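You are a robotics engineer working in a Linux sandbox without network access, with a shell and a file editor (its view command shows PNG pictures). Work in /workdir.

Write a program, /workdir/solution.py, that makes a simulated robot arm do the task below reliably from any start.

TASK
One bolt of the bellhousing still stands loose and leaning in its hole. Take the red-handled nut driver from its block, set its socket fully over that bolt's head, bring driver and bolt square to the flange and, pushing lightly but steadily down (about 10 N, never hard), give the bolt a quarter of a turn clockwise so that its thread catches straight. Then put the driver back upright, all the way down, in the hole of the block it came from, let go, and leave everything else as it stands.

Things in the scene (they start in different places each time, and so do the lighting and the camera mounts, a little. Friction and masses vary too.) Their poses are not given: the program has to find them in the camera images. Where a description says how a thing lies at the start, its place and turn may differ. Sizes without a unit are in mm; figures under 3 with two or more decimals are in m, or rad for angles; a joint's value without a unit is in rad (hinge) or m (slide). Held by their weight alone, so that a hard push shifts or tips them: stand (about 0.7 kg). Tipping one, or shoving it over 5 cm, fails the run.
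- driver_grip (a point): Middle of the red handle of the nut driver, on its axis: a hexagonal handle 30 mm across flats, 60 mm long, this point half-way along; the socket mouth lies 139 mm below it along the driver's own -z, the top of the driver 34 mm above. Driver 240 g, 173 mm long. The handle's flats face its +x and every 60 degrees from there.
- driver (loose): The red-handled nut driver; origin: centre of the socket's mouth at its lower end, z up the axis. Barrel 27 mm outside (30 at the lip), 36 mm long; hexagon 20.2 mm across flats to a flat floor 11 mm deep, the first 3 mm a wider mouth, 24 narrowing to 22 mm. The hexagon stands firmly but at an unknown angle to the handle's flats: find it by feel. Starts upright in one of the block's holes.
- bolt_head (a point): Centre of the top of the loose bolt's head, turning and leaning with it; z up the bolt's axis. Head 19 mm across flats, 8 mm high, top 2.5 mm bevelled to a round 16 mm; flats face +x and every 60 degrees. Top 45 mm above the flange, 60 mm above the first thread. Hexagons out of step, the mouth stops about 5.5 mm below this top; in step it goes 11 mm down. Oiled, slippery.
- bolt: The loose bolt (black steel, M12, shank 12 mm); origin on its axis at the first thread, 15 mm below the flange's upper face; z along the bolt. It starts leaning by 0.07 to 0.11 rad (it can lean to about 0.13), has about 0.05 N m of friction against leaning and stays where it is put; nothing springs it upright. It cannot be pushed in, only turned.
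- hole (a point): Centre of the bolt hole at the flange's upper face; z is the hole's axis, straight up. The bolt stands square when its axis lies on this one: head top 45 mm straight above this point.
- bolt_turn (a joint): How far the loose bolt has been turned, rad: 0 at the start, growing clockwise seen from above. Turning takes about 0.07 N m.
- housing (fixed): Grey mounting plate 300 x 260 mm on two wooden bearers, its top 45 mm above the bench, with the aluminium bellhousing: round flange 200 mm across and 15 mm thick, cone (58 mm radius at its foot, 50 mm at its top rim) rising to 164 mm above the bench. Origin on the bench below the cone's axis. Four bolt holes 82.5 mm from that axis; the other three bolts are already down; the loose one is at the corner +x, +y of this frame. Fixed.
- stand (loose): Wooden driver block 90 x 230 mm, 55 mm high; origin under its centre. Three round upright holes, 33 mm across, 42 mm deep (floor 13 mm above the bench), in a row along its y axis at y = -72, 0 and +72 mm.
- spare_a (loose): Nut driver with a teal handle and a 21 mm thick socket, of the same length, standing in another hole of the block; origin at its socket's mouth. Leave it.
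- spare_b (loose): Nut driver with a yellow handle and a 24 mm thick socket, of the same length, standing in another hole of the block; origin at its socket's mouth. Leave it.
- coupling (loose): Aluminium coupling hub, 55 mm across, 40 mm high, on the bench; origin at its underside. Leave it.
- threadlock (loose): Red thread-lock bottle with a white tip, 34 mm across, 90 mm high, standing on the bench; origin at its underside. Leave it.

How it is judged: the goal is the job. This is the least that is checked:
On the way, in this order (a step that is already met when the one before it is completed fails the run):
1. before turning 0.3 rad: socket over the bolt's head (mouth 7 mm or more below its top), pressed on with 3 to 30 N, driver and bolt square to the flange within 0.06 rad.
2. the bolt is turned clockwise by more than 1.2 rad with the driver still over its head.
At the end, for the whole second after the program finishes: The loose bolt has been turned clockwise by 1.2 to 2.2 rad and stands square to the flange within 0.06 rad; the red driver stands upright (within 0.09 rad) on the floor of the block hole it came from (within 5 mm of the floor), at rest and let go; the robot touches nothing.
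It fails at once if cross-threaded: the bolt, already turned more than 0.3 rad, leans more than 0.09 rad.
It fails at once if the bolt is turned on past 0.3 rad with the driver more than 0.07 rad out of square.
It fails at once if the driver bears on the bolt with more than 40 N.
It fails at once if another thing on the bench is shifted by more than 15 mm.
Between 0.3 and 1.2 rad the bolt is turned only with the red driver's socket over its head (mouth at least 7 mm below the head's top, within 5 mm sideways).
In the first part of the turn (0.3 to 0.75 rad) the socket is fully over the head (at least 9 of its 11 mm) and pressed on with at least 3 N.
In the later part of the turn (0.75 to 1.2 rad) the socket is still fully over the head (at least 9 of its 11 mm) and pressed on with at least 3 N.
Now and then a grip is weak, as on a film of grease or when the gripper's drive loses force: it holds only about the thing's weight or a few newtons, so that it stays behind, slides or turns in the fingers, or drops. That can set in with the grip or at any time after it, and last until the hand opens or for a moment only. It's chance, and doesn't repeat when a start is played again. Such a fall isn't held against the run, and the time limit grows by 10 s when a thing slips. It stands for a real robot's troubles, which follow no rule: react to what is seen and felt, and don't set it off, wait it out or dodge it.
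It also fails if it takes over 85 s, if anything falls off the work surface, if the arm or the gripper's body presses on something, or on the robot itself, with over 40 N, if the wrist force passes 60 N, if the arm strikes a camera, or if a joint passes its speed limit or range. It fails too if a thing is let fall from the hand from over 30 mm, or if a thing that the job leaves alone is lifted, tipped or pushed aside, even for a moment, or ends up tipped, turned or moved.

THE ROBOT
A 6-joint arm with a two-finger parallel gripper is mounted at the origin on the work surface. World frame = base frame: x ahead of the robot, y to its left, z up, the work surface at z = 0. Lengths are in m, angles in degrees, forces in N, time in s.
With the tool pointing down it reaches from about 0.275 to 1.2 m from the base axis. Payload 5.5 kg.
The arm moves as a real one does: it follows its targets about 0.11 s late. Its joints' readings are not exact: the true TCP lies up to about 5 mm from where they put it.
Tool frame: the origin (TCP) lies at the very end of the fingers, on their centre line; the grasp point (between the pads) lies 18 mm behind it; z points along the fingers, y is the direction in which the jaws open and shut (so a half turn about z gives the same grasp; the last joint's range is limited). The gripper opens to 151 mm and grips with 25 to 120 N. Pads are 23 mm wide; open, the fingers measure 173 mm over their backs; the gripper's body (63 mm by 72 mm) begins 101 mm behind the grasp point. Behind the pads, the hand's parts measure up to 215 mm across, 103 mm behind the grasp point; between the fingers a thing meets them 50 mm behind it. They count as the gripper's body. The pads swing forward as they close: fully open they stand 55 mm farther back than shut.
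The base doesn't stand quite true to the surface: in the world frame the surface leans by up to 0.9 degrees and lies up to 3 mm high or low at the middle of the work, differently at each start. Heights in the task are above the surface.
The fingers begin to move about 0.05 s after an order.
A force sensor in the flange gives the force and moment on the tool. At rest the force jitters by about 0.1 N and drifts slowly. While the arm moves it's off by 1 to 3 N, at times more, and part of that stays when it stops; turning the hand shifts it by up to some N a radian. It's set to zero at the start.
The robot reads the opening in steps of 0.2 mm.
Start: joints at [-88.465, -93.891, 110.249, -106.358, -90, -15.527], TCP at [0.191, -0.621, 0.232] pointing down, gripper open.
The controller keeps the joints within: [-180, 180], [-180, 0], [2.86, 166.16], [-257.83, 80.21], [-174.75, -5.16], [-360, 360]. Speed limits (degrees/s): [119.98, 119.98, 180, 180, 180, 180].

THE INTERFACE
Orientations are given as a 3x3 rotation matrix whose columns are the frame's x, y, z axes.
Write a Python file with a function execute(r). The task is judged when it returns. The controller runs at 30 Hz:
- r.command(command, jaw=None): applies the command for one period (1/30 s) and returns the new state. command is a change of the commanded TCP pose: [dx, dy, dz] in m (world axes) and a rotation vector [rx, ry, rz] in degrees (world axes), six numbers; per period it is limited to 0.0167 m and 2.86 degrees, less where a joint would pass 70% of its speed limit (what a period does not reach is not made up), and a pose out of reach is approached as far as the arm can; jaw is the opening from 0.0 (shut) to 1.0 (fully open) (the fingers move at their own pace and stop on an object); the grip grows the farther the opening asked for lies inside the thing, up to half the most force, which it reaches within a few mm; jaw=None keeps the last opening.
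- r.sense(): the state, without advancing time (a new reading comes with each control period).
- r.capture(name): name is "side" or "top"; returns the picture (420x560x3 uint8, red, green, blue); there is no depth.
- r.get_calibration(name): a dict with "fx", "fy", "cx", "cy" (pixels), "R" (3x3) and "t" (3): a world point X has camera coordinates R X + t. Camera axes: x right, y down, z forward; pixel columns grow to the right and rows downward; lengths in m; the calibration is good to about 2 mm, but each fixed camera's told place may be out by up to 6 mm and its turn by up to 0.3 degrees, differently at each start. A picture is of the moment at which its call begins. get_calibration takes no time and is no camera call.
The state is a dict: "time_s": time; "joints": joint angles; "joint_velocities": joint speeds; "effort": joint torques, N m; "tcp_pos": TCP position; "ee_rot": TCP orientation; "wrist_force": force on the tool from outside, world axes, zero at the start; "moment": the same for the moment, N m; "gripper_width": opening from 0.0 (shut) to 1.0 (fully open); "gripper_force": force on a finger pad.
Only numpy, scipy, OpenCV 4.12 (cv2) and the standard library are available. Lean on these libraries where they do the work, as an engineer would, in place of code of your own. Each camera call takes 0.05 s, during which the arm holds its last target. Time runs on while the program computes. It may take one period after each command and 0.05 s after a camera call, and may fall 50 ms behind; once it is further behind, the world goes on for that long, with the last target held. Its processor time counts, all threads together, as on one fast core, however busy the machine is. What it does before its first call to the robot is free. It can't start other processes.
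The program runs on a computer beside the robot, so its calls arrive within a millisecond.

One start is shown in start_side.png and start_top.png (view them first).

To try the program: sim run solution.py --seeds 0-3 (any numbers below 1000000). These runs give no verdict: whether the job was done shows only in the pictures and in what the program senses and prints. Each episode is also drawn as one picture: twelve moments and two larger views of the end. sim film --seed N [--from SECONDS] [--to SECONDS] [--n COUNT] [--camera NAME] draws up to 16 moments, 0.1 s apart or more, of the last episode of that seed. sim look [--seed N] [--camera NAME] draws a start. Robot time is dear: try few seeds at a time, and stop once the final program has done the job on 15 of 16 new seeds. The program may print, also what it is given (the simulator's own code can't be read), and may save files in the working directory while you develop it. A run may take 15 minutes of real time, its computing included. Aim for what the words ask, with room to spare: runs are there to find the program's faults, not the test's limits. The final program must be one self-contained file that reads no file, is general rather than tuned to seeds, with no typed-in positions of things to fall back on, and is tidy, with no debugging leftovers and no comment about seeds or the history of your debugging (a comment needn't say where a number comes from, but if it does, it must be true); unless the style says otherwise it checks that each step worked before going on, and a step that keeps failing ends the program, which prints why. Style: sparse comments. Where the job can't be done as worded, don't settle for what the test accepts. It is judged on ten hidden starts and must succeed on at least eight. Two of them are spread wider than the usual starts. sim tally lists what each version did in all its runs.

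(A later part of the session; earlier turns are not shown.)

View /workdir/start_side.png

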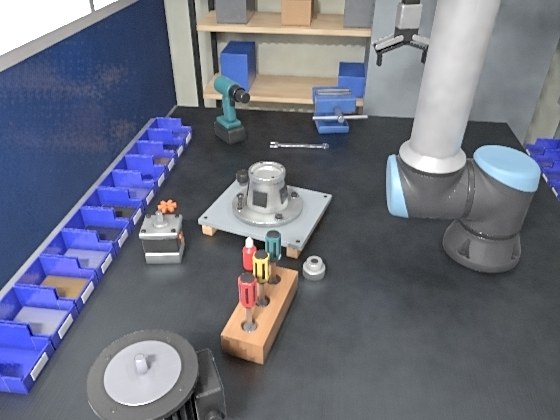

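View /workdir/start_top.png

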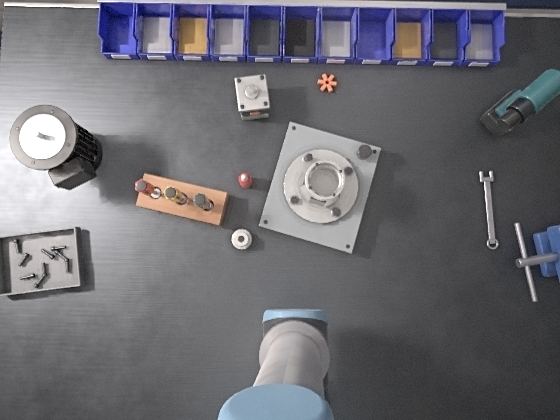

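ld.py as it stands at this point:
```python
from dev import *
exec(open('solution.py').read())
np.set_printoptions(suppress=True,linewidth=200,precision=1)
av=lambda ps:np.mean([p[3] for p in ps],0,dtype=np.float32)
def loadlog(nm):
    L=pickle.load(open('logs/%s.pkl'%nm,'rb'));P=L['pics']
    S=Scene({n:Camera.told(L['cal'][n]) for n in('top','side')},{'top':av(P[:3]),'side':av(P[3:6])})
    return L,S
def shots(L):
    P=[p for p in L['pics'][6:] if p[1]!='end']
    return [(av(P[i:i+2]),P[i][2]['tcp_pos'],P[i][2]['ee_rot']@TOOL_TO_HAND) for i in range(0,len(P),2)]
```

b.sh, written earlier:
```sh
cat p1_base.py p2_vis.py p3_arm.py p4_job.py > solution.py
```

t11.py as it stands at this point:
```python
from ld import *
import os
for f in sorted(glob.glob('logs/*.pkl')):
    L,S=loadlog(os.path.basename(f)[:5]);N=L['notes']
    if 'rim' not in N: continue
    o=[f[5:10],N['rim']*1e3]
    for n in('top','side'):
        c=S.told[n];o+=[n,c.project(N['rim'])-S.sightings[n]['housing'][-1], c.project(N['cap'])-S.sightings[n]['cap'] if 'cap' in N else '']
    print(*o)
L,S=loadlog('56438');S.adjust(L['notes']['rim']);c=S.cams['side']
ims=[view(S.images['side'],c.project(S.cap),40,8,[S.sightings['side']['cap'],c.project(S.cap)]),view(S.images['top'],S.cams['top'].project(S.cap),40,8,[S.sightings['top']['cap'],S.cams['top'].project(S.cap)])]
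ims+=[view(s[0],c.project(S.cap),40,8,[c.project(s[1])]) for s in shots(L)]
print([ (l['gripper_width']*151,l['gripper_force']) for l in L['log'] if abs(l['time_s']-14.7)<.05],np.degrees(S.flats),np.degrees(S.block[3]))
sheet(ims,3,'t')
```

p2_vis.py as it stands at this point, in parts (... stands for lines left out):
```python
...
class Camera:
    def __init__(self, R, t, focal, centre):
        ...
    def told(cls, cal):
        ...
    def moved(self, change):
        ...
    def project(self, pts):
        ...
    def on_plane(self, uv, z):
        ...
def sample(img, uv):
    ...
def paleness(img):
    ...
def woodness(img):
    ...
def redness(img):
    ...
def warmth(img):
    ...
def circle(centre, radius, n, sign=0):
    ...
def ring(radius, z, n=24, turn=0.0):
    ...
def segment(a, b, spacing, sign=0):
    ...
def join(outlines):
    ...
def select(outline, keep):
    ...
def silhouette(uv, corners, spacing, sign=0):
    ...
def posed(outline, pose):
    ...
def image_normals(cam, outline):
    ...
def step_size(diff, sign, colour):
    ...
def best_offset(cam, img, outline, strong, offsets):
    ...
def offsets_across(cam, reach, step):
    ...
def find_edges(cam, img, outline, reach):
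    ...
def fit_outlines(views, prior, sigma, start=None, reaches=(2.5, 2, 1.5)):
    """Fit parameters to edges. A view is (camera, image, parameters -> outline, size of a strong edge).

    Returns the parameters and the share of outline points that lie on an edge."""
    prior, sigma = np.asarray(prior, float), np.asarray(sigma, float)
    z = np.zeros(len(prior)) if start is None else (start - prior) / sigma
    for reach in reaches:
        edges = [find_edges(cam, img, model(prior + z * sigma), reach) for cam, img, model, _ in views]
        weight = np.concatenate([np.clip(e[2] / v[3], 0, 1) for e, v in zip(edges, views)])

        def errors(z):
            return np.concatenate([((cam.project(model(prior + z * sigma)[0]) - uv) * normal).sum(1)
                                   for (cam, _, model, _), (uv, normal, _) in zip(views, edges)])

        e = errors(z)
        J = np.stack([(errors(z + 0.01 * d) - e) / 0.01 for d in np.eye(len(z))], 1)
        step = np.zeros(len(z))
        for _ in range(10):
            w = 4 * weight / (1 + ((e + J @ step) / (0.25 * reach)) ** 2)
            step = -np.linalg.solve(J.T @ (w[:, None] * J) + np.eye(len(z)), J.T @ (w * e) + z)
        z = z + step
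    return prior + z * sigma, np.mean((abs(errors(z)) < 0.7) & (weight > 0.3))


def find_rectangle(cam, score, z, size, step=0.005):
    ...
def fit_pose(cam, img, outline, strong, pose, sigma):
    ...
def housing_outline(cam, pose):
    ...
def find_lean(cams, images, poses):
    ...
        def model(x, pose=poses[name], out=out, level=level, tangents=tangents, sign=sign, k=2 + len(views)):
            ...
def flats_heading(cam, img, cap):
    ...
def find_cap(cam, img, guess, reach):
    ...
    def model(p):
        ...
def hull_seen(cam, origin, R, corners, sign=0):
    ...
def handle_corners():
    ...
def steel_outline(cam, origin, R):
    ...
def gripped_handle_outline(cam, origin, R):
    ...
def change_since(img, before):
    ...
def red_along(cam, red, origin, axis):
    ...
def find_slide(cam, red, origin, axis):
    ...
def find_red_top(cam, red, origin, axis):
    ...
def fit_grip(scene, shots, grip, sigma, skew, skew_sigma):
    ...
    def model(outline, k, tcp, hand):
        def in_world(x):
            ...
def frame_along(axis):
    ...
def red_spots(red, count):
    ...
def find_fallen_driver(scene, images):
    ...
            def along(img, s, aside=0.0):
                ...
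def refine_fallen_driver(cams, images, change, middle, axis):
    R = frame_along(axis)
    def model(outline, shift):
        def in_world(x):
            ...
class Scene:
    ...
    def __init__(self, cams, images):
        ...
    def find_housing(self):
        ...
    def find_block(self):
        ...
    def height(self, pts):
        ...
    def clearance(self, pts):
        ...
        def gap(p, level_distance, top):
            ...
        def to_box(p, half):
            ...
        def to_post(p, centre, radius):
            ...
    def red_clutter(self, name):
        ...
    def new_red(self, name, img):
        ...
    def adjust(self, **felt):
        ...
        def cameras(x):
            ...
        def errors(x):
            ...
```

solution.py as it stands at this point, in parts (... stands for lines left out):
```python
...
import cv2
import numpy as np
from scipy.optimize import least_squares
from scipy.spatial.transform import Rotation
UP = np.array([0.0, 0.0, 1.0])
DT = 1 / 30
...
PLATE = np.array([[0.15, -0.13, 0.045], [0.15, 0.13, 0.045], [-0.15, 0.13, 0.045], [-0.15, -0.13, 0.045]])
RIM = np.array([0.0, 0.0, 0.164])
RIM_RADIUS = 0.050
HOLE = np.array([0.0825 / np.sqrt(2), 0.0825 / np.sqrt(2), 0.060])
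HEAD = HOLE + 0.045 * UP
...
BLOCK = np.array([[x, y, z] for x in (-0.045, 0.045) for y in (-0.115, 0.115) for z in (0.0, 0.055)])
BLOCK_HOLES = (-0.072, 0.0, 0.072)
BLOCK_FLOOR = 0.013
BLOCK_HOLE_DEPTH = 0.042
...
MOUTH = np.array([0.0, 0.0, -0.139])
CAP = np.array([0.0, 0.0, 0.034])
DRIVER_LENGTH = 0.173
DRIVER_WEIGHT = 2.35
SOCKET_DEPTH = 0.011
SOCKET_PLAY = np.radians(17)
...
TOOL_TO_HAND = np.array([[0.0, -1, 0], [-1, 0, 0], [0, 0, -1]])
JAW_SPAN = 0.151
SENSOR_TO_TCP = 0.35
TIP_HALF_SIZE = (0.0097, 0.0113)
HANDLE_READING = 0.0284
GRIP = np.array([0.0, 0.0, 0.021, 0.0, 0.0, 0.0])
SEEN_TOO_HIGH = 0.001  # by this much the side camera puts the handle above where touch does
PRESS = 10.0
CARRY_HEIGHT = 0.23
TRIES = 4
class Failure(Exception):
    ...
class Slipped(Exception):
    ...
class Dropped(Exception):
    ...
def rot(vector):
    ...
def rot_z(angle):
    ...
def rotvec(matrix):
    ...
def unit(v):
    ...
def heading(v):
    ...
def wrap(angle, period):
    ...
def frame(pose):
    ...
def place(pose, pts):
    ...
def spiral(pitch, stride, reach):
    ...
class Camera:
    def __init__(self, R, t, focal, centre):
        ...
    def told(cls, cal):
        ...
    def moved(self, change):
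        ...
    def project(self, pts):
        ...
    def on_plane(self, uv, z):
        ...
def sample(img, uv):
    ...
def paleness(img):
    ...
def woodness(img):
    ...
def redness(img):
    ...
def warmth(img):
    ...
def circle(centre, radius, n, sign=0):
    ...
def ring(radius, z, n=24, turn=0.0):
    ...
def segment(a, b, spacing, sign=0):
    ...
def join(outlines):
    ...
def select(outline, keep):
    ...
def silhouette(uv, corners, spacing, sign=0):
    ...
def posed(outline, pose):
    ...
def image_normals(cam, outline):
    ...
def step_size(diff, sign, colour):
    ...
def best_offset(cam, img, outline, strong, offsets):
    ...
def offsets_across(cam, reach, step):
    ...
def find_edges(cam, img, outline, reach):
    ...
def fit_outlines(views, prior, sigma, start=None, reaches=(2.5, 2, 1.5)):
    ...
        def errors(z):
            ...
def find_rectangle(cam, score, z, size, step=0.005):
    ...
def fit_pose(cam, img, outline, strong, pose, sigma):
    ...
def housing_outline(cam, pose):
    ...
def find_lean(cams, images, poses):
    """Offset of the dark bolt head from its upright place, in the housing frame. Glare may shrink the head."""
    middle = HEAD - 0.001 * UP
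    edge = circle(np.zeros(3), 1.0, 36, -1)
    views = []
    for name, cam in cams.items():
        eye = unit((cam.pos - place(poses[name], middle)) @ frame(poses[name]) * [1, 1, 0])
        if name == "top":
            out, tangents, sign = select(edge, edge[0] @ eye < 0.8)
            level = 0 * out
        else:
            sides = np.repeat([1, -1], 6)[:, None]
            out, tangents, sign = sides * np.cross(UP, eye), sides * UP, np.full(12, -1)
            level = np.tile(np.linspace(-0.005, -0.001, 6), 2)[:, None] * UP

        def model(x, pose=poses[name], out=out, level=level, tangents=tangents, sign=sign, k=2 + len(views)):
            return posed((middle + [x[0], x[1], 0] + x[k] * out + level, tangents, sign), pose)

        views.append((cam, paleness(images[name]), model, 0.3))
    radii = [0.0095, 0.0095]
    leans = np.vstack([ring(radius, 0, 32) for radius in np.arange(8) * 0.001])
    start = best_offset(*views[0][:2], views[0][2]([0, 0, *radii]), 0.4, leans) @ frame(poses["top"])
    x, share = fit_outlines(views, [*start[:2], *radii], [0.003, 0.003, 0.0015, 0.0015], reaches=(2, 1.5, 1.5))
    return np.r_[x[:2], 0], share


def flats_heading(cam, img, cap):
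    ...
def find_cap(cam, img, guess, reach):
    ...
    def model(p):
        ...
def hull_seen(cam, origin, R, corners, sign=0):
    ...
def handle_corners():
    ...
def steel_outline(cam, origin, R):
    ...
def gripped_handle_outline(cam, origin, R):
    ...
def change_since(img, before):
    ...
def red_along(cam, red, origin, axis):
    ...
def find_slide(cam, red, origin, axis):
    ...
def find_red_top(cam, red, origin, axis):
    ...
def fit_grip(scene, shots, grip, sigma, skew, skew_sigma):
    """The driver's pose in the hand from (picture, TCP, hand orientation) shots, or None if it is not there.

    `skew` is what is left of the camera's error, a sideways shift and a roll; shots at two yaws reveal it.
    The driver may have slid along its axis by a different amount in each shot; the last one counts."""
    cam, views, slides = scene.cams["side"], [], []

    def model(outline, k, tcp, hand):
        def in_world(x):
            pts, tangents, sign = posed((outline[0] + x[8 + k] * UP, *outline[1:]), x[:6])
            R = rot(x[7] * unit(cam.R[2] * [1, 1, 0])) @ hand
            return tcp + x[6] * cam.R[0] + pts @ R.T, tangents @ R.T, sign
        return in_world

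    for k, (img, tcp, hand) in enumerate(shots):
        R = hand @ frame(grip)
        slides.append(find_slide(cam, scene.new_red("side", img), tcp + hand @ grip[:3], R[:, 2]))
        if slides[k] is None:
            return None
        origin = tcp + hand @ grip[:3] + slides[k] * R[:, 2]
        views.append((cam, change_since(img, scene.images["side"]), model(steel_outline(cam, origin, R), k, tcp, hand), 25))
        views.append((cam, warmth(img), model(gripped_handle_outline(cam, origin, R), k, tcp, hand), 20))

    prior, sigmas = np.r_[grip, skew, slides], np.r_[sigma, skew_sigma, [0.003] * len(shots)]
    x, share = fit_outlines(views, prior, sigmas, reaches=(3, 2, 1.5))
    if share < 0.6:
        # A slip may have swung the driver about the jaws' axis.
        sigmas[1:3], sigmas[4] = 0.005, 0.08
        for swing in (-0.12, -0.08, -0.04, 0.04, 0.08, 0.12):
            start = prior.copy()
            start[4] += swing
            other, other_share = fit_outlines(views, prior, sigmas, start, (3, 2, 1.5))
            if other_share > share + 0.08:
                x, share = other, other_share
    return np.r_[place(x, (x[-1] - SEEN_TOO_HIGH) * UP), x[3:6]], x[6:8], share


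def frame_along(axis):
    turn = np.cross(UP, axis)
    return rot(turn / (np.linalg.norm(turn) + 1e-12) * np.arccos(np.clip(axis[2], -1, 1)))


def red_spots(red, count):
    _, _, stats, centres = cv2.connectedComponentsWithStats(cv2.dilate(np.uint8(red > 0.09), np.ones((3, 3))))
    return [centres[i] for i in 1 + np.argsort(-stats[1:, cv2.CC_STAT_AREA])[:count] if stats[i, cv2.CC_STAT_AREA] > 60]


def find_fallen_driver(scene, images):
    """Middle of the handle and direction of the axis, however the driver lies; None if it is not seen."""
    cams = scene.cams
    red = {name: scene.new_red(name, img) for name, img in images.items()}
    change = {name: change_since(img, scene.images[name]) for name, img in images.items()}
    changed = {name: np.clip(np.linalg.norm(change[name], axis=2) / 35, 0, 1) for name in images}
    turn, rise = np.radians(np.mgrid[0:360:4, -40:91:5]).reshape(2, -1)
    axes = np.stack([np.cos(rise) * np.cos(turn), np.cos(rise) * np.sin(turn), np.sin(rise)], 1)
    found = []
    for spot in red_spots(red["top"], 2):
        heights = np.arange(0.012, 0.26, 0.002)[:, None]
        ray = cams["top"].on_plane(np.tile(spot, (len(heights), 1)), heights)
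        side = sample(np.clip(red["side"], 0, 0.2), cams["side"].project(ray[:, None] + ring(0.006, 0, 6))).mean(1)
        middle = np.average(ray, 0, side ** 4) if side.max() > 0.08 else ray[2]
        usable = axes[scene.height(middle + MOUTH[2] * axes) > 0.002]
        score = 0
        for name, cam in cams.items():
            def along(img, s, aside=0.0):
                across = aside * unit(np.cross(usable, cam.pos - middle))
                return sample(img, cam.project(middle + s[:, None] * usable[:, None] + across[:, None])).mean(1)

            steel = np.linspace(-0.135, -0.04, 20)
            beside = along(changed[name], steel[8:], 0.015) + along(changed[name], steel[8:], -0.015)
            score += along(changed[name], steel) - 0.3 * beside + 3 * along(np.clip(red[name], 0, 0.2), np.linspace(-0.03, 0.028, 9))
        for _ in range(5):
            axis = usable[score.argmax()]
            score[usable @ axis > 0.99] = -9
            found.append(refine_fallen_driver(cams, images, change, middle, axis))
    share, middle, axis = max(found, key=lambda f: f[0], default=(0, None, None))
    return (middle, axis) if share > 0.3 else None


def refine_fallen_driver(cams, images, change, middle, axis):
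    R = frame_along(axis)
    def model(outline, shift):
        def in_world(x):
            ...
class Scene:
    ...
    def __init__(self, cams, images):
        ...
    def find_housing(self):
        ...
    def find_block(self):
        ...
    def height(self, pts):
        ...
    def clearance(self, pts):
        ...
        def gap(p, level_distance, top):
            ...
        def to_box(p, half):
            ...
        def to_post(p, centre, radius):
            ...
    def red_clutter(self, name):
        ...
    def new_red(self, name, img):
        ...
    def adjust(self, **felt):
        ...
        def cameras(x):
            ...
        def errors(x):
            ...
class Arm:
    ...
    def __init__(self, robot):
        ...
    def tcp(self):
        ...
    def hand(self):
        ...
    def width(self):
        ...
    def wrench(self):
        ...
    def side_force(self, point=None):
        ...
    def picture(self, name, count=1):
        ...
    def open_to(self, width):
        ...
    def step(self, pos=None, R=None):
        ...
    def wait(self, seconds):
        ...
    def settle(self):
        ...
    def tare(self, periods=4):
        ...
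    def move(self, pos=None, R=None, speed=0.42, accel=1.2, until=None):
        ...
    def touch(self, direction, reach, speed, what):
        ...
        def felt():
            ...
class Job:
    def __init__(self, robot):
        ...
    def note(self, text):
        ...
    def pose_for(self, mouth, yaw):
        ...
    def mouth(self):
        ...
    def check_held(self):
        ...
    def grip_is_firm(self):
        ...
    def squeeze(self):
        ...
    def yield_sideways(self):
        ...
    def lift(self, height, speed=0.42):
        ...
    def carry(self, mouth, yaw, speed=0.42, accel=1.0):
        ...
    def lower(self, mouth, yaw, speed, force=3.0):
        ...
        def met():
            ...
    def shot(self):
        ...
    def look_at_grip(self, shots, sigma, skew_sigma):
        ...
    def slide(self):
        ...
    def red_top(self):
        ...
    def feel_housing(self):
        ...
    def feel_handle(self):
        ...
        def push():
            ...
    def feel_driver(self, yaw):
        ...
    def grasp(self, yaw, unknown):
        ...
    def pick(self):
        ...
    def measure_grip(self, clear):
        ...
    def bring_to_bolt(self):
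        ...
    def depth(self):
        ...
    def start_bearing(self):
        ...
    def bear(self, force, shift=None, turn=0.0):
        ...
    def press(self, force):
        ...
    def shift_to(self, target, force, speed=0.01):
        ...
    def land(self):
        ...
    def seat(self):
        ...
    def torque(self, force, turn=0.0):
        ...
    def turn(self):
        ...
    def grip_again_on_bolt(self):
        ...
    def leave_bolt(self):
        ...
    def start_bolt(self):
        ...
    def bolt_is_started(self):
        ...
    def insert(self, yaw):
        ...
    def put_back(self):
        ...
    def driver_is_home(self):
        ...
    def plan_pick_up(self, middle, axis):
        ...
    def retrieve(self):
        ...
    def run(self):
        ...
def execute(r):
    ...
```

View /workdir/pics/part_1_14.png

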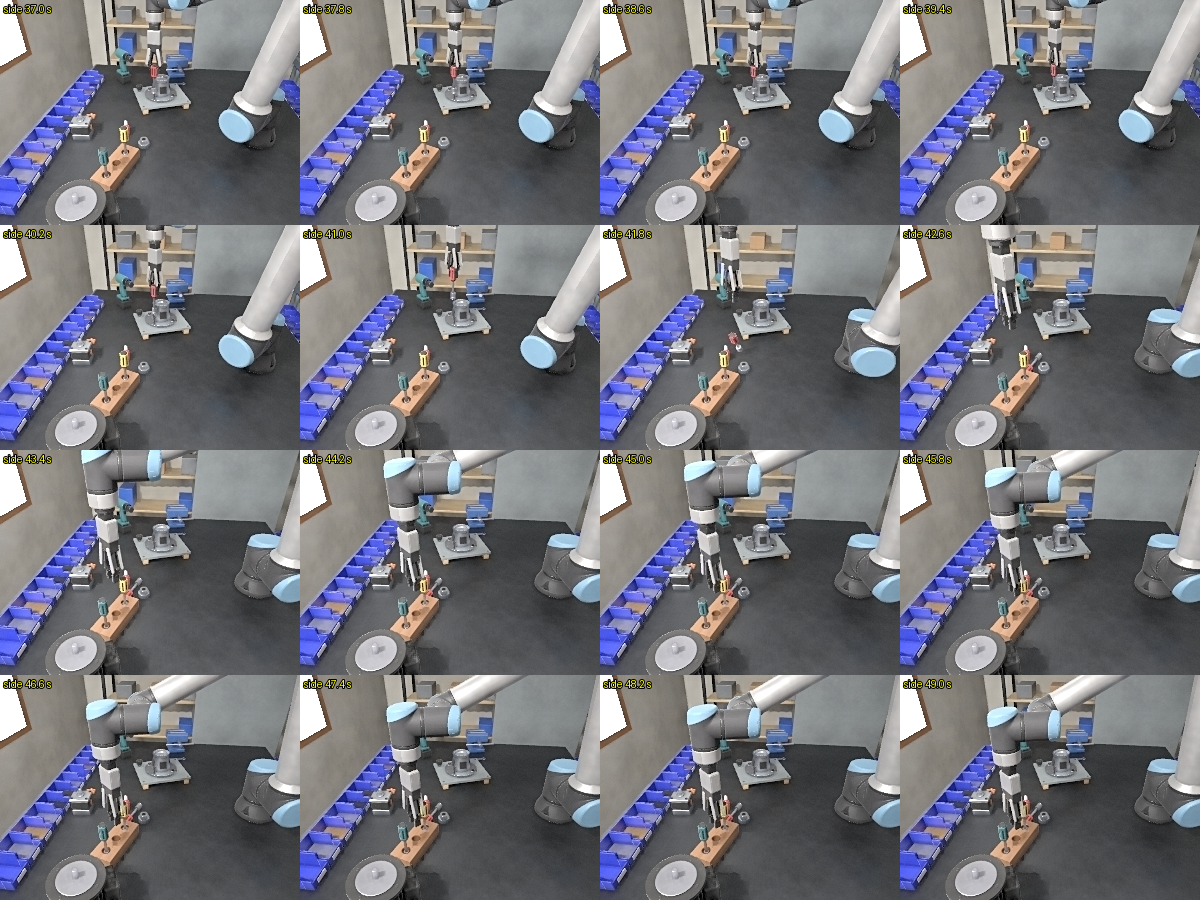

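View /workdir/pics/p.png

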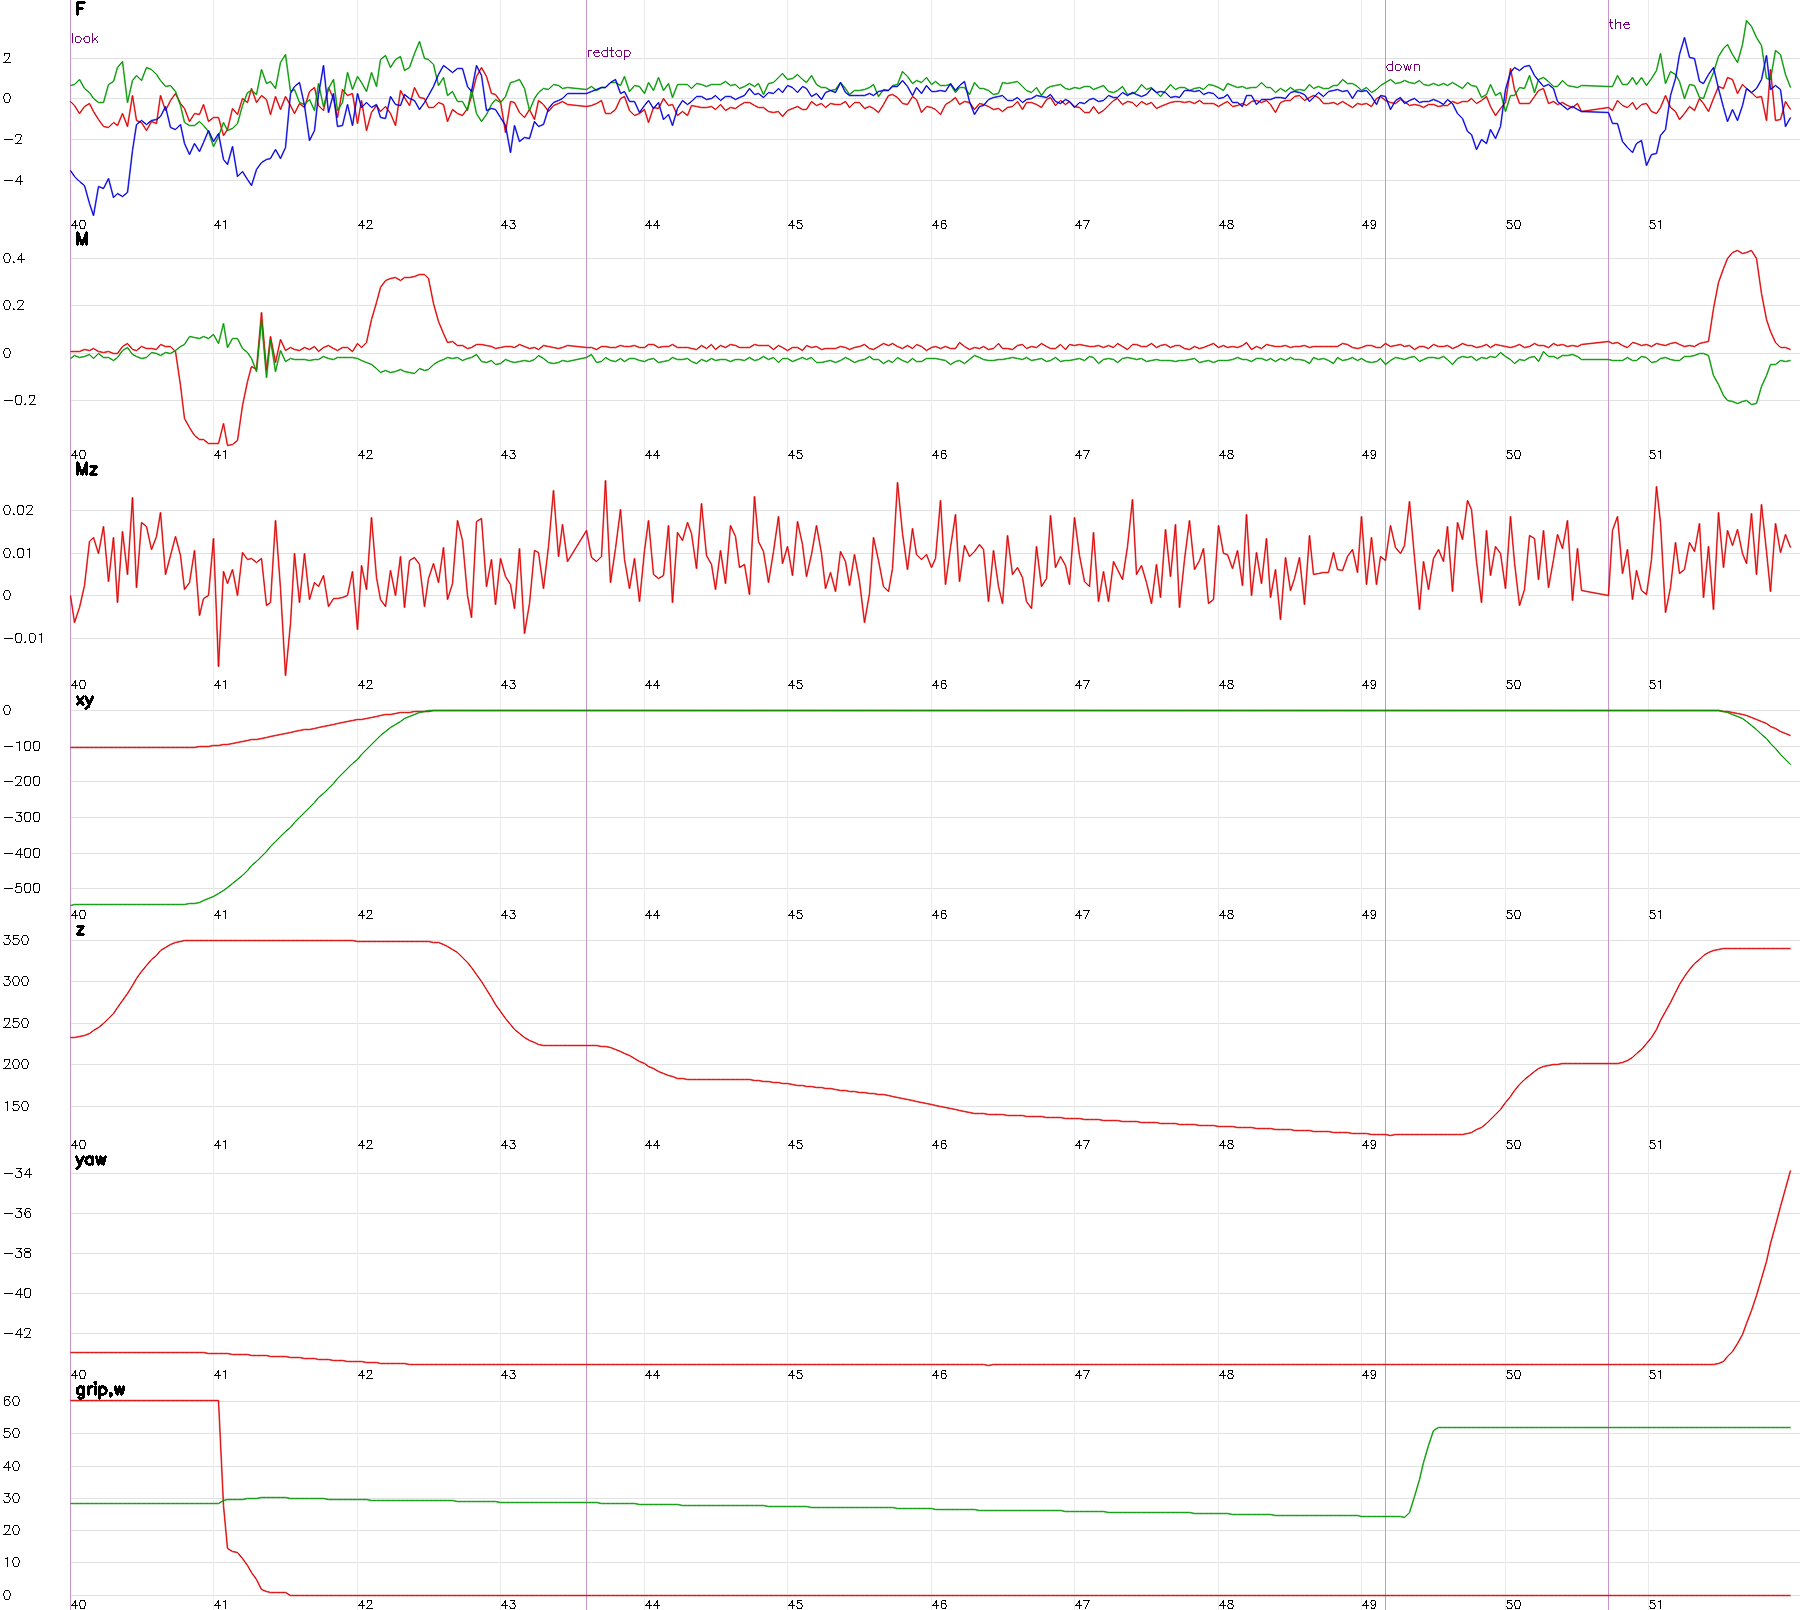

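```bash
cd /workdir && python3 - <<'E'
from ld import *
L,S=loadlog('0636e')
for i,p in enumerate(L['pics']): print(i,p[0],p[1],round(p[2]['time_s'],1),end=' | ')
S.adjust(rim=L['notes']['felt_rim'],cap=L['notes']['felt_cap'])
P=L['pics'];ims=[]
for i,p in enumerate(P):
    if p[1]=='plan' and P[i-1][1]!='plan':
        print(p[2]['gripper_width']*151,p[2]['gripper_force'],p[2]['moment'])
        ims.append(view(av(P[i:i+2]),S.cams['side'].project(p[2]['tcp_pos']-.03*UP),90,5))
sheet(ims,2,'t')
E
```

View /workdir/pics/t.png

```text
0 top  0.0 | 1 top  0.1 | 2 top  0.1 | 3 side  0.1 | 4 side  0.2 | 5 side  0.2 | 6 side width 19.8 | 7 side width 19.9 | 8 side redtop 20.7 | 9 side redtop 20.7 | 10 top the 24.3 | 11 top the 24.3 | 12 top the 24.4 | 13 side the 24.4 | 14 side the 24.5 | 15 side the 24.5 | 16 side plan 34.8 | 17 side plan 34.9 | 18 side down 43.0 | 19 side down 43.0 | 20 side down 43.1 | 21 top the 46.1 | 22 top the 46.2 | 23 top the 46.2 | 24 side the 46.3 | 25 side the 46.3 | 26 side the 46.4 | 27 side plan 58.6 | 28 side plan 58.7 | 29 side down 65.6 | 30 side down 65.6 | 31 side down 65.7 | 32 side width 69.9 | 33 side width 70.0 | 34 side redtop 70.8 | 35 side redtop 70.8 | 36 side redtop 74.2 | 37 side redtop 74.2 | 38 side look 76.1 | 39 side look 76.2 | 40 side hex 82.1 | 41 side hex 82.2 | 21.465431034482762 53.483586525544524 [-0.7 -4.2  0. ]
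27.88293103448276 60.27655559953928 [-0.2 -1.3  0.1]
```

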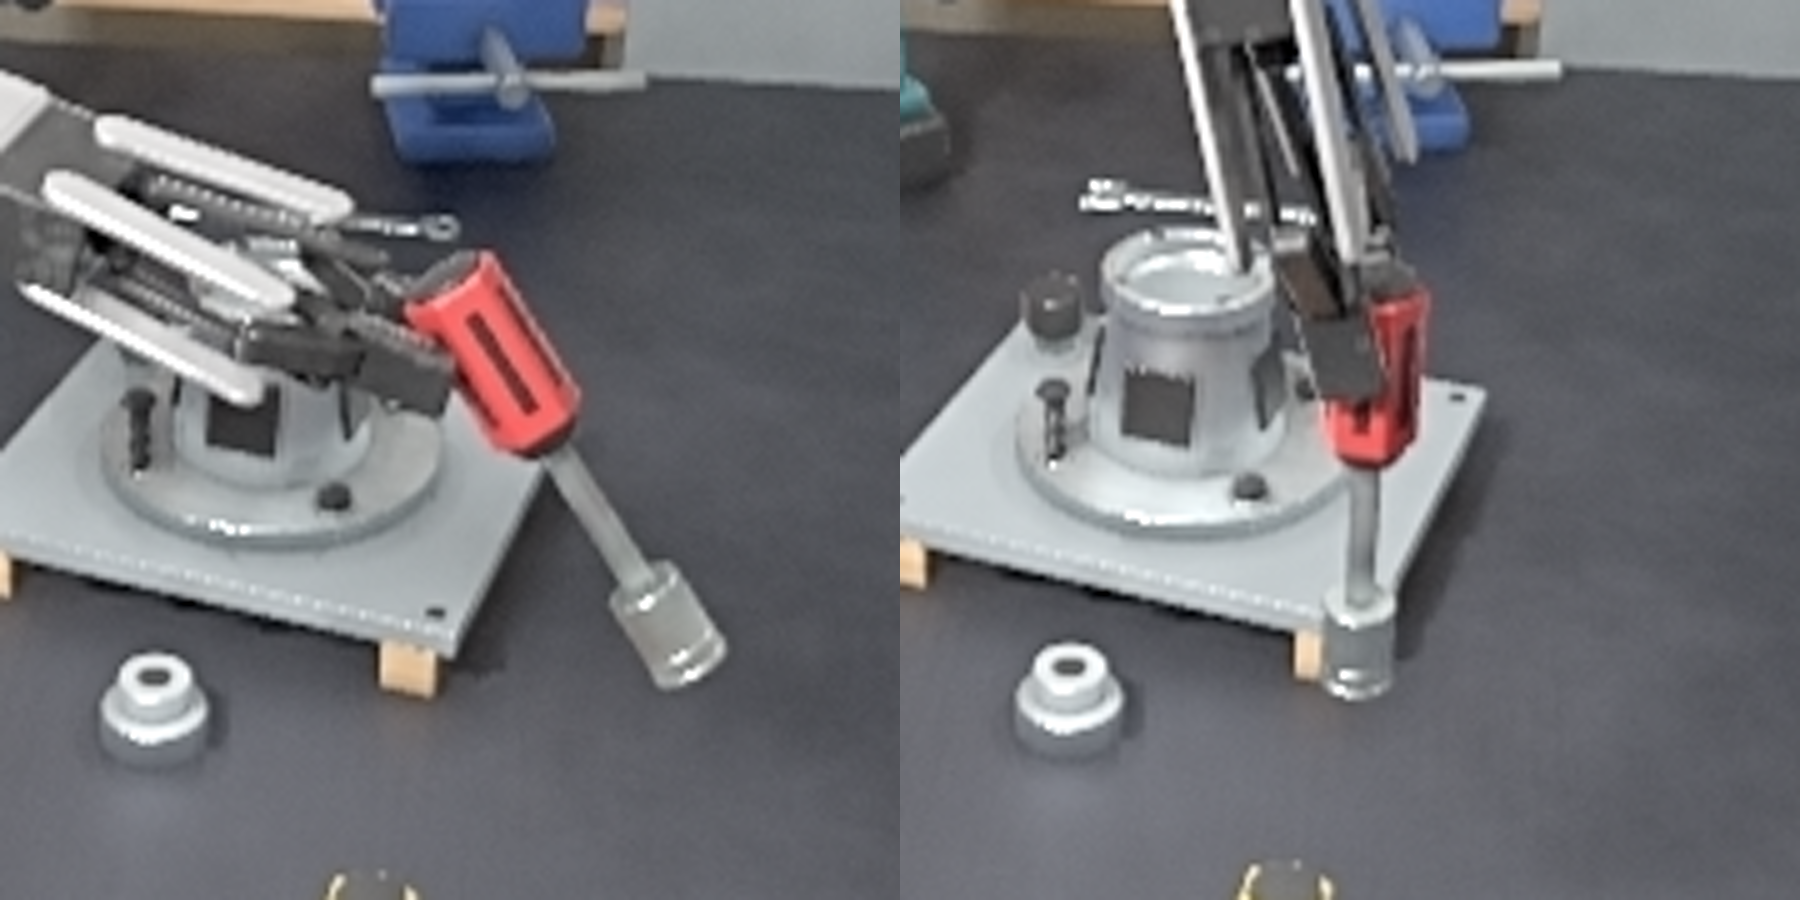

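```bash
cd /workdir && cp p2_vis.py p2_old.txt && cp p4_job.py p4_old.txt && cp solution.py sol_old.txt && python3 - <<'E'
s=open('p2_vis.py').read()
old=s[s.index("    prior, sigmas = np.r_[grip, skew, slides]"):s.index("def red_spots")]
new='''    x, share = fit_outlines(views, np.r_[grip, skew, slides], np.r_[sigma, skew_sigma, [0.003] * len(shots)],
                            reaches=(3, 2, 1.5))
    return np.r_[place(x, (x[-1] - SEEN_TOO_HIGH) * UP), x[3:6]], x[6:8], share


def driver_likeness(cam, red, change, middles, axes):
    """How much the picture looks like the driver for each pair of handle middle and axis."""
    across = unit(np.cross(axes, cam.pos - middles))
    changed, red = np.clip(np.linalg.norm(change, axis=2) / 35, 0, 1), np.clip(red, 0, 0.2)

    def along(img, s, aside=0.0):
        return sample(img, cam.project((middles + aside * across)[:, None] + s[:, None] * axes[:, None])).mean(1)

    steel, handle = np.linspace(-0.135, -0.04, 20), np.linspace(-0.03, 0.028, 9)
    beside = along(changed, steel[8:], 0.015) + along(changed, steel[8:], -0.015)
    return along(changed, steel) - 0.3 * beside + 3 * along(red, handle)


def find_swing(scene, shots, grip):
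    """Rough pose in the hand of a driver that has shifted on the pads and swung about the jaws' axis."""
    y, z, swing = np.mgrid[-0.02:0.021:0.004, -0.024:0.025:0.006, -0.7:0.71:0.025].reshape(3, -1)
    grips = grip + np.stack([0 * y, y, z, 0 * y, swing, 0 * y], 1)
    axes = Rotation.from_rotvec(np.c_[grips[:, 4:], 0 * y]).apply(UP)
    score = sum(driver_likeness(scene.cams["side"], scene.new_red("side", img), change_since(img, scene.images["side"]),
                                tcp + grips[:, :3] @ hand.T, axes @ hand.T) for img, tcp, hand in shots)
    return grips[np.argmax(score - 0.1 * abs(swing) - 3 * np.hypot(y, z))]


def frame_along(axis):
    turn = np.cross(UP, axis)
    return rot(turn / (np.linalg.norm(turn) + 1e-12) * np.arccos(np.clip(axis[2], -1, 1)))


'''
s=s.replace(old,new)
old=s[s.index("        score = 0\n        for name, cam in cams.items():"):s.index("        for _ in range(5):\n            axis = usable")]
s=s.replace(old,"        score = sum(driver_likeness(cam, red[name], change[name], middle, usable) for name, cam in cams.items())\n")
s=s.replace("    changed = {name: np.clip(np.linalg.norm(change[name], axis=2) / 35, 0, 1) for name in images}\n","")
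open('p2_vis.py','w').write(s)
E
sh b.sh; ls logs; cat > t22.py <<'E'
from ld import *
import os
ims=[]
for f in sorted(glob.glob('logs/*.pkl')):
    nm=os.path.basename(f)[:-4]
    try:
        L,S=loadlog(nm);S.adjust(rim=L['notes']['felt_rim'],cap=L['notes']['felt_cap'])
    except Exception as e: print(nm,'skip',repr(e));continue
    P=L['pics'];i=6
    while i<len(P)-1:
        p=P[i]
        if p[1] in('end','the','down') or p[0]!='side' or p[2]['gripper_force']<1 or p[2]['tcp_pos'][2]<.2: i+=1;continue
        sh=(av(P[i:i+2]),np.array(p[2]['tcp_pos']),p[2]['ee_rot']@TOOL_TO_HAND);i+=2
        g=GRIP.copy()
        if p[1]=='plan':
            g[4]=np.arctan2(-sh[2][2,1],sh[2][2,2]);g[2]=.008
        sig=[0.0003,0.003,1e-5,0.005,0.02,0.003]
        a=fit_grip(S,[sh],g,sig,np.zeros(2),[.0015,.004]);t=time.time()
        g2=find_swing(S,[sh],g);t=time.time()-t
        b=fit_grip(S,[sh],g2,[0.0003,0.004,1e-5,0.005,0.03,0.003],np.zeros(2),[.0015,.004])
        F=lambda a:'None' if a is None else '%s %.2f'%(np.r_[a[0][1:3],a[0][4]]*1e3,a[2])
        print(nm,p[1],'%.1f'%p[2]['time_s'],F(a),'| coarse',g2[[1,2,4]]*1e3,F(b),'%.2f'%t)
E
python3 t22.py
```

```text
01b00.pkl
0636e.pkl
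1b0a5.pkl
2b471.pkl
4a14d.pkl
56438.pkl
5ac78.pkl
7278f.pkl
820a3.pkl
8b6f7.pkl
a2340.pkl
a6254.pkl
ab635.pkl
b5426.pkl
cd1fd.pkl
ce6e4.pkl
f0caa.pkl
fec68.pkl
01b00 redtop 24.2 [  0.8  19.3 -21.2] 0.73 | coarse [  0.  21. -25.] [  2.7  19.6 -33.6] 0.72 0.03
01b00 look 26.1 [ 0.1 21.   7. ] 0.78 | coarse [  12.   15. -175.] [   8.3   20.5 -128.4] 0.59 0.03
01b00 hex 32.0 [ 0.1 21.8  1.7] 0.67 | coarse [ 0. 21. 25.] [-0.5 21.7  8.9] 0.66 0.03
01b00 bolt 37.9 [ 0.6 21.6  5.4] 0.76 | coarse [  4.  21. -25.] [ 2.  22.1  0.4] 0.76 0.03
Traceback (most recent call last):
  File "/workdir/t22.py", line 20, in <module>
    b=fit_grip(S,[sh],g2,[0.0003,0.004,1e-5,0.005,0.03,0.003],np.zeros(2),[.0015,.004])
  File "<string>", line 423, in fit_grip
  File "<string>", line 226, in fit_outlines
  File "<string>", line 211, in find_edges
  File "<string>", line 211, in <genexpr>
  File "<string>", line 126, in sample
cv2.error: OpenCV(4.12.0) /io/opencv/modules/imgproc/src/imgwarp.cpp:1703: error: (-215:Assertion failed) !_map1.empty() in function 'remap'
```

```bash
cd /workdir && python3 - <<'E'
s=open('p2_vis.py').read()
s=s.replace("""    z = np.zeros(len(prior)) if start is None else (start - prior) / sigma
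""","""    views = [view for view in views if len(view[2](prior)[0])]
    z = np.zeros(len(prior)) if start is None else (start - prior) / sigma
""")
open('p2_vis.py','w').write(s)
E
sh b.sh; python3 t22.py
```

```text
01b00 redtop 24.2 [  0.8  19.3 -21.2] 0.73 | coarse [  0.  21. -25.] [  2.7  19.6 -33.6] 0.72 0.03
01b00 look 26.1 [ 0.1 21.   7. ] 0.78 | coarse [  12.   15. -175.] [   8.3   20.5 -128.4] 0.59 0.04
01b00 hex 32.0 [ 0.1 21.8  1.7] 0.67 | coarse [ 0. 21. 25.] [-0.5 21.7  8.9] 0.66 0.03
01b00 bolt 37.9 [ 0.6 21.6  5.4] 0.76 | coarse [  4.  21. -25.] [ 2.  22.1  0.4] 0.76 0.04
01b00 look 41.3 [ -0.5 -15.2  12. ] 0.17 | coarse [   0.   21. -300.] [   5.7   50.8 -261.6] 0.47 0.03
0636e plan 34.8 [ -21.7   14.3 1274.8] 0.25 | coarse [-16.  -10.  712.5] [-15.4  -6.7 674.9] 0.91 0.03
0636e plan 58.6 [ -1.5   9.6 314.6] 0.26 | coarse [ -8.   2. 378.] [-13.3   6.7 400.7] 0.39 0.04
0636e redtop 74.2 [ -0.8  18.  -13.5] 0.73 | coarse [ 0. 21.  0.] [ -0.9  17.8 -16.8] 0.72 0.03
0636e look 76.1 [ 0.3 21.5 11.6] 0.76 | coarse [-12.  15. 175.] [-4.8 20.2 65.1] 0.76 0.03
0636e hex 82.1 [ 1.1 21.1  1.7] 0.87 | coarse [  8.  15. -50.] [ 2.7 21.5 -3.3] 0.86 0.03
1b0a5 redtop 24.2 [ -0.8  17.4 -24.2] 0.66 | coarse [ 4. 21.  0.] [  3.4  19.2 -34. ] 0.67 0.03
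1b0a5 look 26.1 [ 1.4 20.6 -3.7] 0.95 | coarse [ -8.  21. 150.] [-0.4 21.   9.9] 0.92 0.03
1b0a5 hex 32.8 [-0.5 20.4 24.6] 0.62 | coarse [-8. 15. 75.] [-3.7 20.5 49.1] 0.62 0.03
1b0a5 bolt 38.7 [ -1.   18.3 -21.2] 0.65 | coarse [  8.  21. 150.] [ 3.  23.4 36. ] 0.56 0.03
1b0a5 look 42.1 [ -2.3  18.  -32.2] 0.54 | coarse [   0.    3. -575.] [ -11.1  -21.8 -554.5] 0.59 0.03
2b471 redtop 24.4 [  0.5  19.2 -17.6] 0.68 | coarse [ 4. 15.  0.] [  5.1  20.8 -29.7] 0.69 0.03
2b471 look 26.3 [ 0.7 21.4  4.2] 0.78 | coarse [-8. 21. 75.] [-5.8 21.1 60.1] 0.76 0.03
2b471 hex 33.7 [ 0.6 22.4 17.5] 0.68 | coarse [  0.  21. -25.] [ 0.9 22.7 16.3] 0.68 0.03
2b471 bolt 39.8 [ 1.  22.2  0.4] 0.76 | coarse [ 4. 15. 25.] [ 2.1 22.8  0.5] 0.76 0.03
2b471 plan 64.5 [    2.3     8.  -1459.4] 0.96 | coarse [   -8.      2.  -1475.9] [    4.1     3.  -1470.4] 0.92 0.03
4a14d skip KeyError('felt_rim')
56438 redtop 25.4 [ 0.9 19.6 -5.9] 0.76 | coarse [  0.  15. -25.] [  3.   20.2 -16.4] 0.74 0.03
56438 look 27.2 [ 1.5 21.2  5.3] 0.94 | coarse [  12.   15. -150.] [  4.3  21.1 -10.7] 0.95 0.03
56438 hex 34.8 [ 1.  21.6  6.9] 0.85 | coarse [  0.  21. -50.] [ 1.5 21.7 -0.1] 0.86 0.03
56438 bolt 40.6 [ 0.6 23.   3.8] 0.84 | coarse [ 0. 21. 75.] [-0.9 21.6 21.9] 0.80 0.03
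56438 look 44.0 [-2.3 18.3 -4.4] 0.76 | coarse [   4.   21. -350.] [  -1.2    6.9 -347.7] 0.44 0.03
5ac78 redtop 23.7 [ 0.7 20.5  4.6] 0.76 | coarse [ 0. 21. 50.] [-0.4 20.4 19.9] 0.77 0.03
5ac78 look 25.6 [ 1.  21.   1.9] 0.92 | coarse [  12.   15. -150.] [  7.1  20.9 -45.7] 0.83 0.03
5ac78 look 37.0 [ 1.6 19.1 -9.6] 0.88 | coarse [  4.  15. -75.] [  3.3  19.5 -22.2] 0.90 0.03
5ac78 look 38.3 [ 1.8 18.2 -9. ] 0.87 | coarse [  12.   15. -100.] [  7.   17.8 -45.3] 0.82 0.03
5ac78 look 40.2 [  0.3  17.4 -20.8] 0.67 | coarse [  0.  15. -50.] [   0.9   18.1 -109.8] 0.64 0.03
5ac78 hex 45.7 [  1.3  18.1 -10.1] 0.90 | coarse [  8.  15. -50.] [  3.5  19.  -21.8] 0.87 0.03
5ac78 bolt 52.0 [-1.  19.8 10.4] 0.70 | coarse [ -4.  15. 175.] [ -9.7  25.8 139.7] 0.60 0.03
5ac78 look 56.4 [ -0.8  14.9 -37. ] 0.51 | coarse [   0.   21. -275.] [  -2.9    0.5 -285.2] 0.37 0.03
7278f skip KeyError('felt_rim')
820a3 skip KeyError('felt_rim')
8b6f7 skip KeyError('felt_rim')
a2340 redtop 24.3 [ 1.4 21.9  4.6] 0.96 | coarse [-4. 21. 50.] [ 0.8 21.4 13.1] 0.95 0.03
a2340 redtop 25.6 [ 1.8 21.4  6.6] 1.00 | coarse [  8.  15. -50.] [ 3.6 21.4 -0.7] 0.97 0.03
a2340 redtop 26.9 [-0.  21.8 25.2] 0.91 | coarse [ 0. 21. 25.] [-0.7 21.6 37.6] 0.88 0.03
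a2340 redtop 28.2 [  1.3  19.2 -19.9] 0.72 | coarse [ 0. 21. 50.] [  1.2  19.2 -15.9] 0.71 0.03
a2340 redtop 29.5 [-0.2 21.4  9. ] 0.85 | coarse [  4.  21. -25.] [ 1.4 22.7  4.7] 0.86 0.03
a2340 redtop 30.8 [ 1.  21.   5.7] 0.99 | coarse [-12.   9. 200.] [-1.7 20.9 23.1] 0.97 0.03
a2340 redtop 32.1 [ 0.3 23.2  0.5] 0.85 | coarse [ 0. 21.  0.] [ 0.3 23.1  1.4] 0.85 0.03
a2340 redtop 33.4 [-0.5 22.2  6.3] 0.71 | coarse [  0.  21. -25.] [ 0.3 22.   1. ] 0.72 0.03
a6254 redtop 24.7 [ -0.3  18.  -15.2] 0.71 | coarse [ 0. 21.  0.] [ -0.1  18.1 -17.8] 0.71 0.03
a6254 look 26.6 [ 2.4 21.4  5.5] 0.87 | coarse [  12.   15. -125.] [ 5.  21.4 -8.2] 0.88 0.03
a6254 hex 33.7 [ -1.3  20.1 -28.6] 0.54 | coarse [ 0. 21.  0.] [ -2.4  19.9 -75.5] 0.57 0.03
a6254 bolt 39.6 [ 0.9 21.7 -6.2] 0.83 | coarse [  4.  21. -25.] [  1.9  21.7 -11.9] 0.83 0.03
a6254 look 43.1 [ -3.3  17.1 -21.9] 0.52 | coarse [  16.   15. -700.] [ -18.4  -21.1 -724.1] 0.45 0.03
ab635 redtop 24.6 [ 0.2 20.3 -1.9] 0.71 | coarse [  0.  15. -75.] [  1.3  22.8 -81.2] 0.73 0.03
ab635 look 26.5 [ 0.4 21.1  8.6] 0.92 | coarse [-12.  21. 175.] [-3.2 21.7 42.9] 0.83 0.03
ab635 hex 33.6 [ 0.5 21.7  5.5] 0.76 | coarse [  4.  15. -50.] [ 2.2 22.2 -6.6] 0.74 0.03
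ab635 bolt 39.3 [-0.8 22.4 -1.1] 0.87 | coarse [ 0. 21. 50.] [-1.1 21.4 15. ] 0.94 0.03
ab635 look 42.4 [-2.5 19.4 -6.8] 0.91 | coarse [ 4. 15. 50.] [  8.9  26.6 -27.9] 0.57 0.03
b5426 redtop 25.5 [-0.4 19.5 -4.7] 0.69 | coarse [ 0. 21.  0.] [-0.5 19.5 -5.5] 0.68 0.03
b5426 look 27.4 [ 1.8 21.3  4.1] 0.96 | coarse [  12.   15. -100.] [  5.9  21.1 -23.5] 0.97 0.03
b5426 hex 34.7 [  2.2  24.8 -16.8] 0.77 | coarse [ 0. 21. 50.] [ 1.8 24.1  4.4] 0.77 0.03
b5426 bolt 40.5 [-0.4 21.8 16.6] 0.83 | coarse [  8.  21. -50.] [ 1.6 22.4  5.4] 0.83 0.03
b5426 look 44.5 [-3.8 16.8  3. ] 0.54 | coarse [  20.   33. -100.] [  24.9   27.2 -118.6] 0.47 0.04
cd1fd redtop 24.6 [ -0.8  22.1 -14.8] 0.63 | coarse [   0.   21. -100.] [   0.8   22.4 -166.4] 0.71 0.03
cd1fd look 26.5 [ 1.2 21.2  0.3] 0.88 | coarse [-12.  15. 175.] [-2.7 21.3 28.9] 0.87 0.03
cd1fd hex 31.3 [ 0.5 21.4 11. ] 0.69 | coarse [  4.  21. -50.] [ 1.9 21.6  1.6] 0.72 0.03
cd1fd look 40.6 [-1.2 18.3  7.3] 0.86 | coarse [  0.  15. -25.] [-1.4 18.2  5.9] 0.86 0.03
cd1fd look 44.5 [  2.8  19.6 -22.5] 0.54 | coarse [ 4. 21.  0.] [ 2.7 22.6  9. ] 0.64 0.03
ce6e4 redtop 24.7 [ 1.5 22.6  7.6] 0.86 | coarse [-4. 21. 75.] [ 0.1 22.8 24.5] 0.83 0.03
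ce6e4 redtop 26.0 [ 0.2 21.2 16.2] 0.95 | coarse [  8.  15. -75.] [ 1.8 21.3  9.6] 0.93 0.03
ce6e4 redtop 27.3 [ 0.5 24.2 -3.2] 0.83 | coarse [ 0. 21. 50.] [-0.4 23.7 12.7] 0.83 0.03
ce6e4 redtop 28.6 [-0.8 22.2 21.5] 0.94 | coarse [ 0. 21.  0.] [-1.6 22.2 33.2] 0.96 0.03
ce6e4 redtop 29.9 [-0.4 22.3 -1.6] 0.88 | coarse [  4.  21. -75.] [  0.8  22.7 -11.4] 0.90 0.03
ce6e4 redtop 31.2 [-0.5 21.   5.3] 0.97 | coarse [-8. 15. 75.] [-2.3 21.1 15. ] 0.99 0.03
ce6e4 redtop 32.5 [ 0.1 23.5  2.1] 0.85 | coarse [ 0. 21.  0.] [ 0.1 23.7  3.4] 0.85 0.03
ce6e4 redtop 33.8 [  0.9  22.6 -14.7] 0.97 | coarse [ 0. 21.  0.] [  1.6  22.3 -19.3] 0.99 0.03
f0caa redtop 23.6 [ 2.2 19.5 10.3] 1.00 | coarse [ -8.  15. 175.] [ 0.5 19.4 23.5] 0.99 0.03
f0caa look 25.5 [ -1.9  18.4 -31.3] 0.70 | coarse [  4.  21. -25.] [  1.6  20.4 -68.8] 0.71 0.03
f0caa hex 30.4 [ 1.6 22.2  2.1] 0.79 | coarse [ 0. 15.  0.] [ 2.  22.6  0.3] 0.79 0.03
f0caa bolt 36.3 [ 0.9 20.7 16.8] 0.91 | coarse [  4.  21. -25.] [ 1.9 21.1 14.5] 0.91 0.03
f0caa look 39.5 [ -2.7  17.  -39.6] 0.53 | coarse [  8.   9. 625.] [  0.2  18.7 634.7] 0.34 0.03
fec68 redtop 24.6 [ 0.9 19.9 -5.8] 0.64 | coarse [ 4. 15.  0.] [  5.2  21.3 -17.1] 0.64 0.03
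fec68 look 26.5 [ 2.4 20.8 -2.8] 0.91 | coarse [  12.   21. -100.] [  5.5  20.8 -20.5] 0.90 0.03
fec68 hex 31.3 [ 1.  21.3 10. ] 0.82 | coarse [  8.  21. -75.] [ 3.1 21.9 -2.3] 0.86 0.03
fec68 bolt 37.2 [ 0.1 21.7 17.7] 0.92 | coarse [ 0. 21. 25.] [-0.5 21.8 27.4] 0.91 0.03
fec68 look 41.0 [ -2.1  18.1 -46.2] 0.59 | coarse [   0.   21. -225.] [  -0.8    3.  -205.1] 0.48 0.03
```

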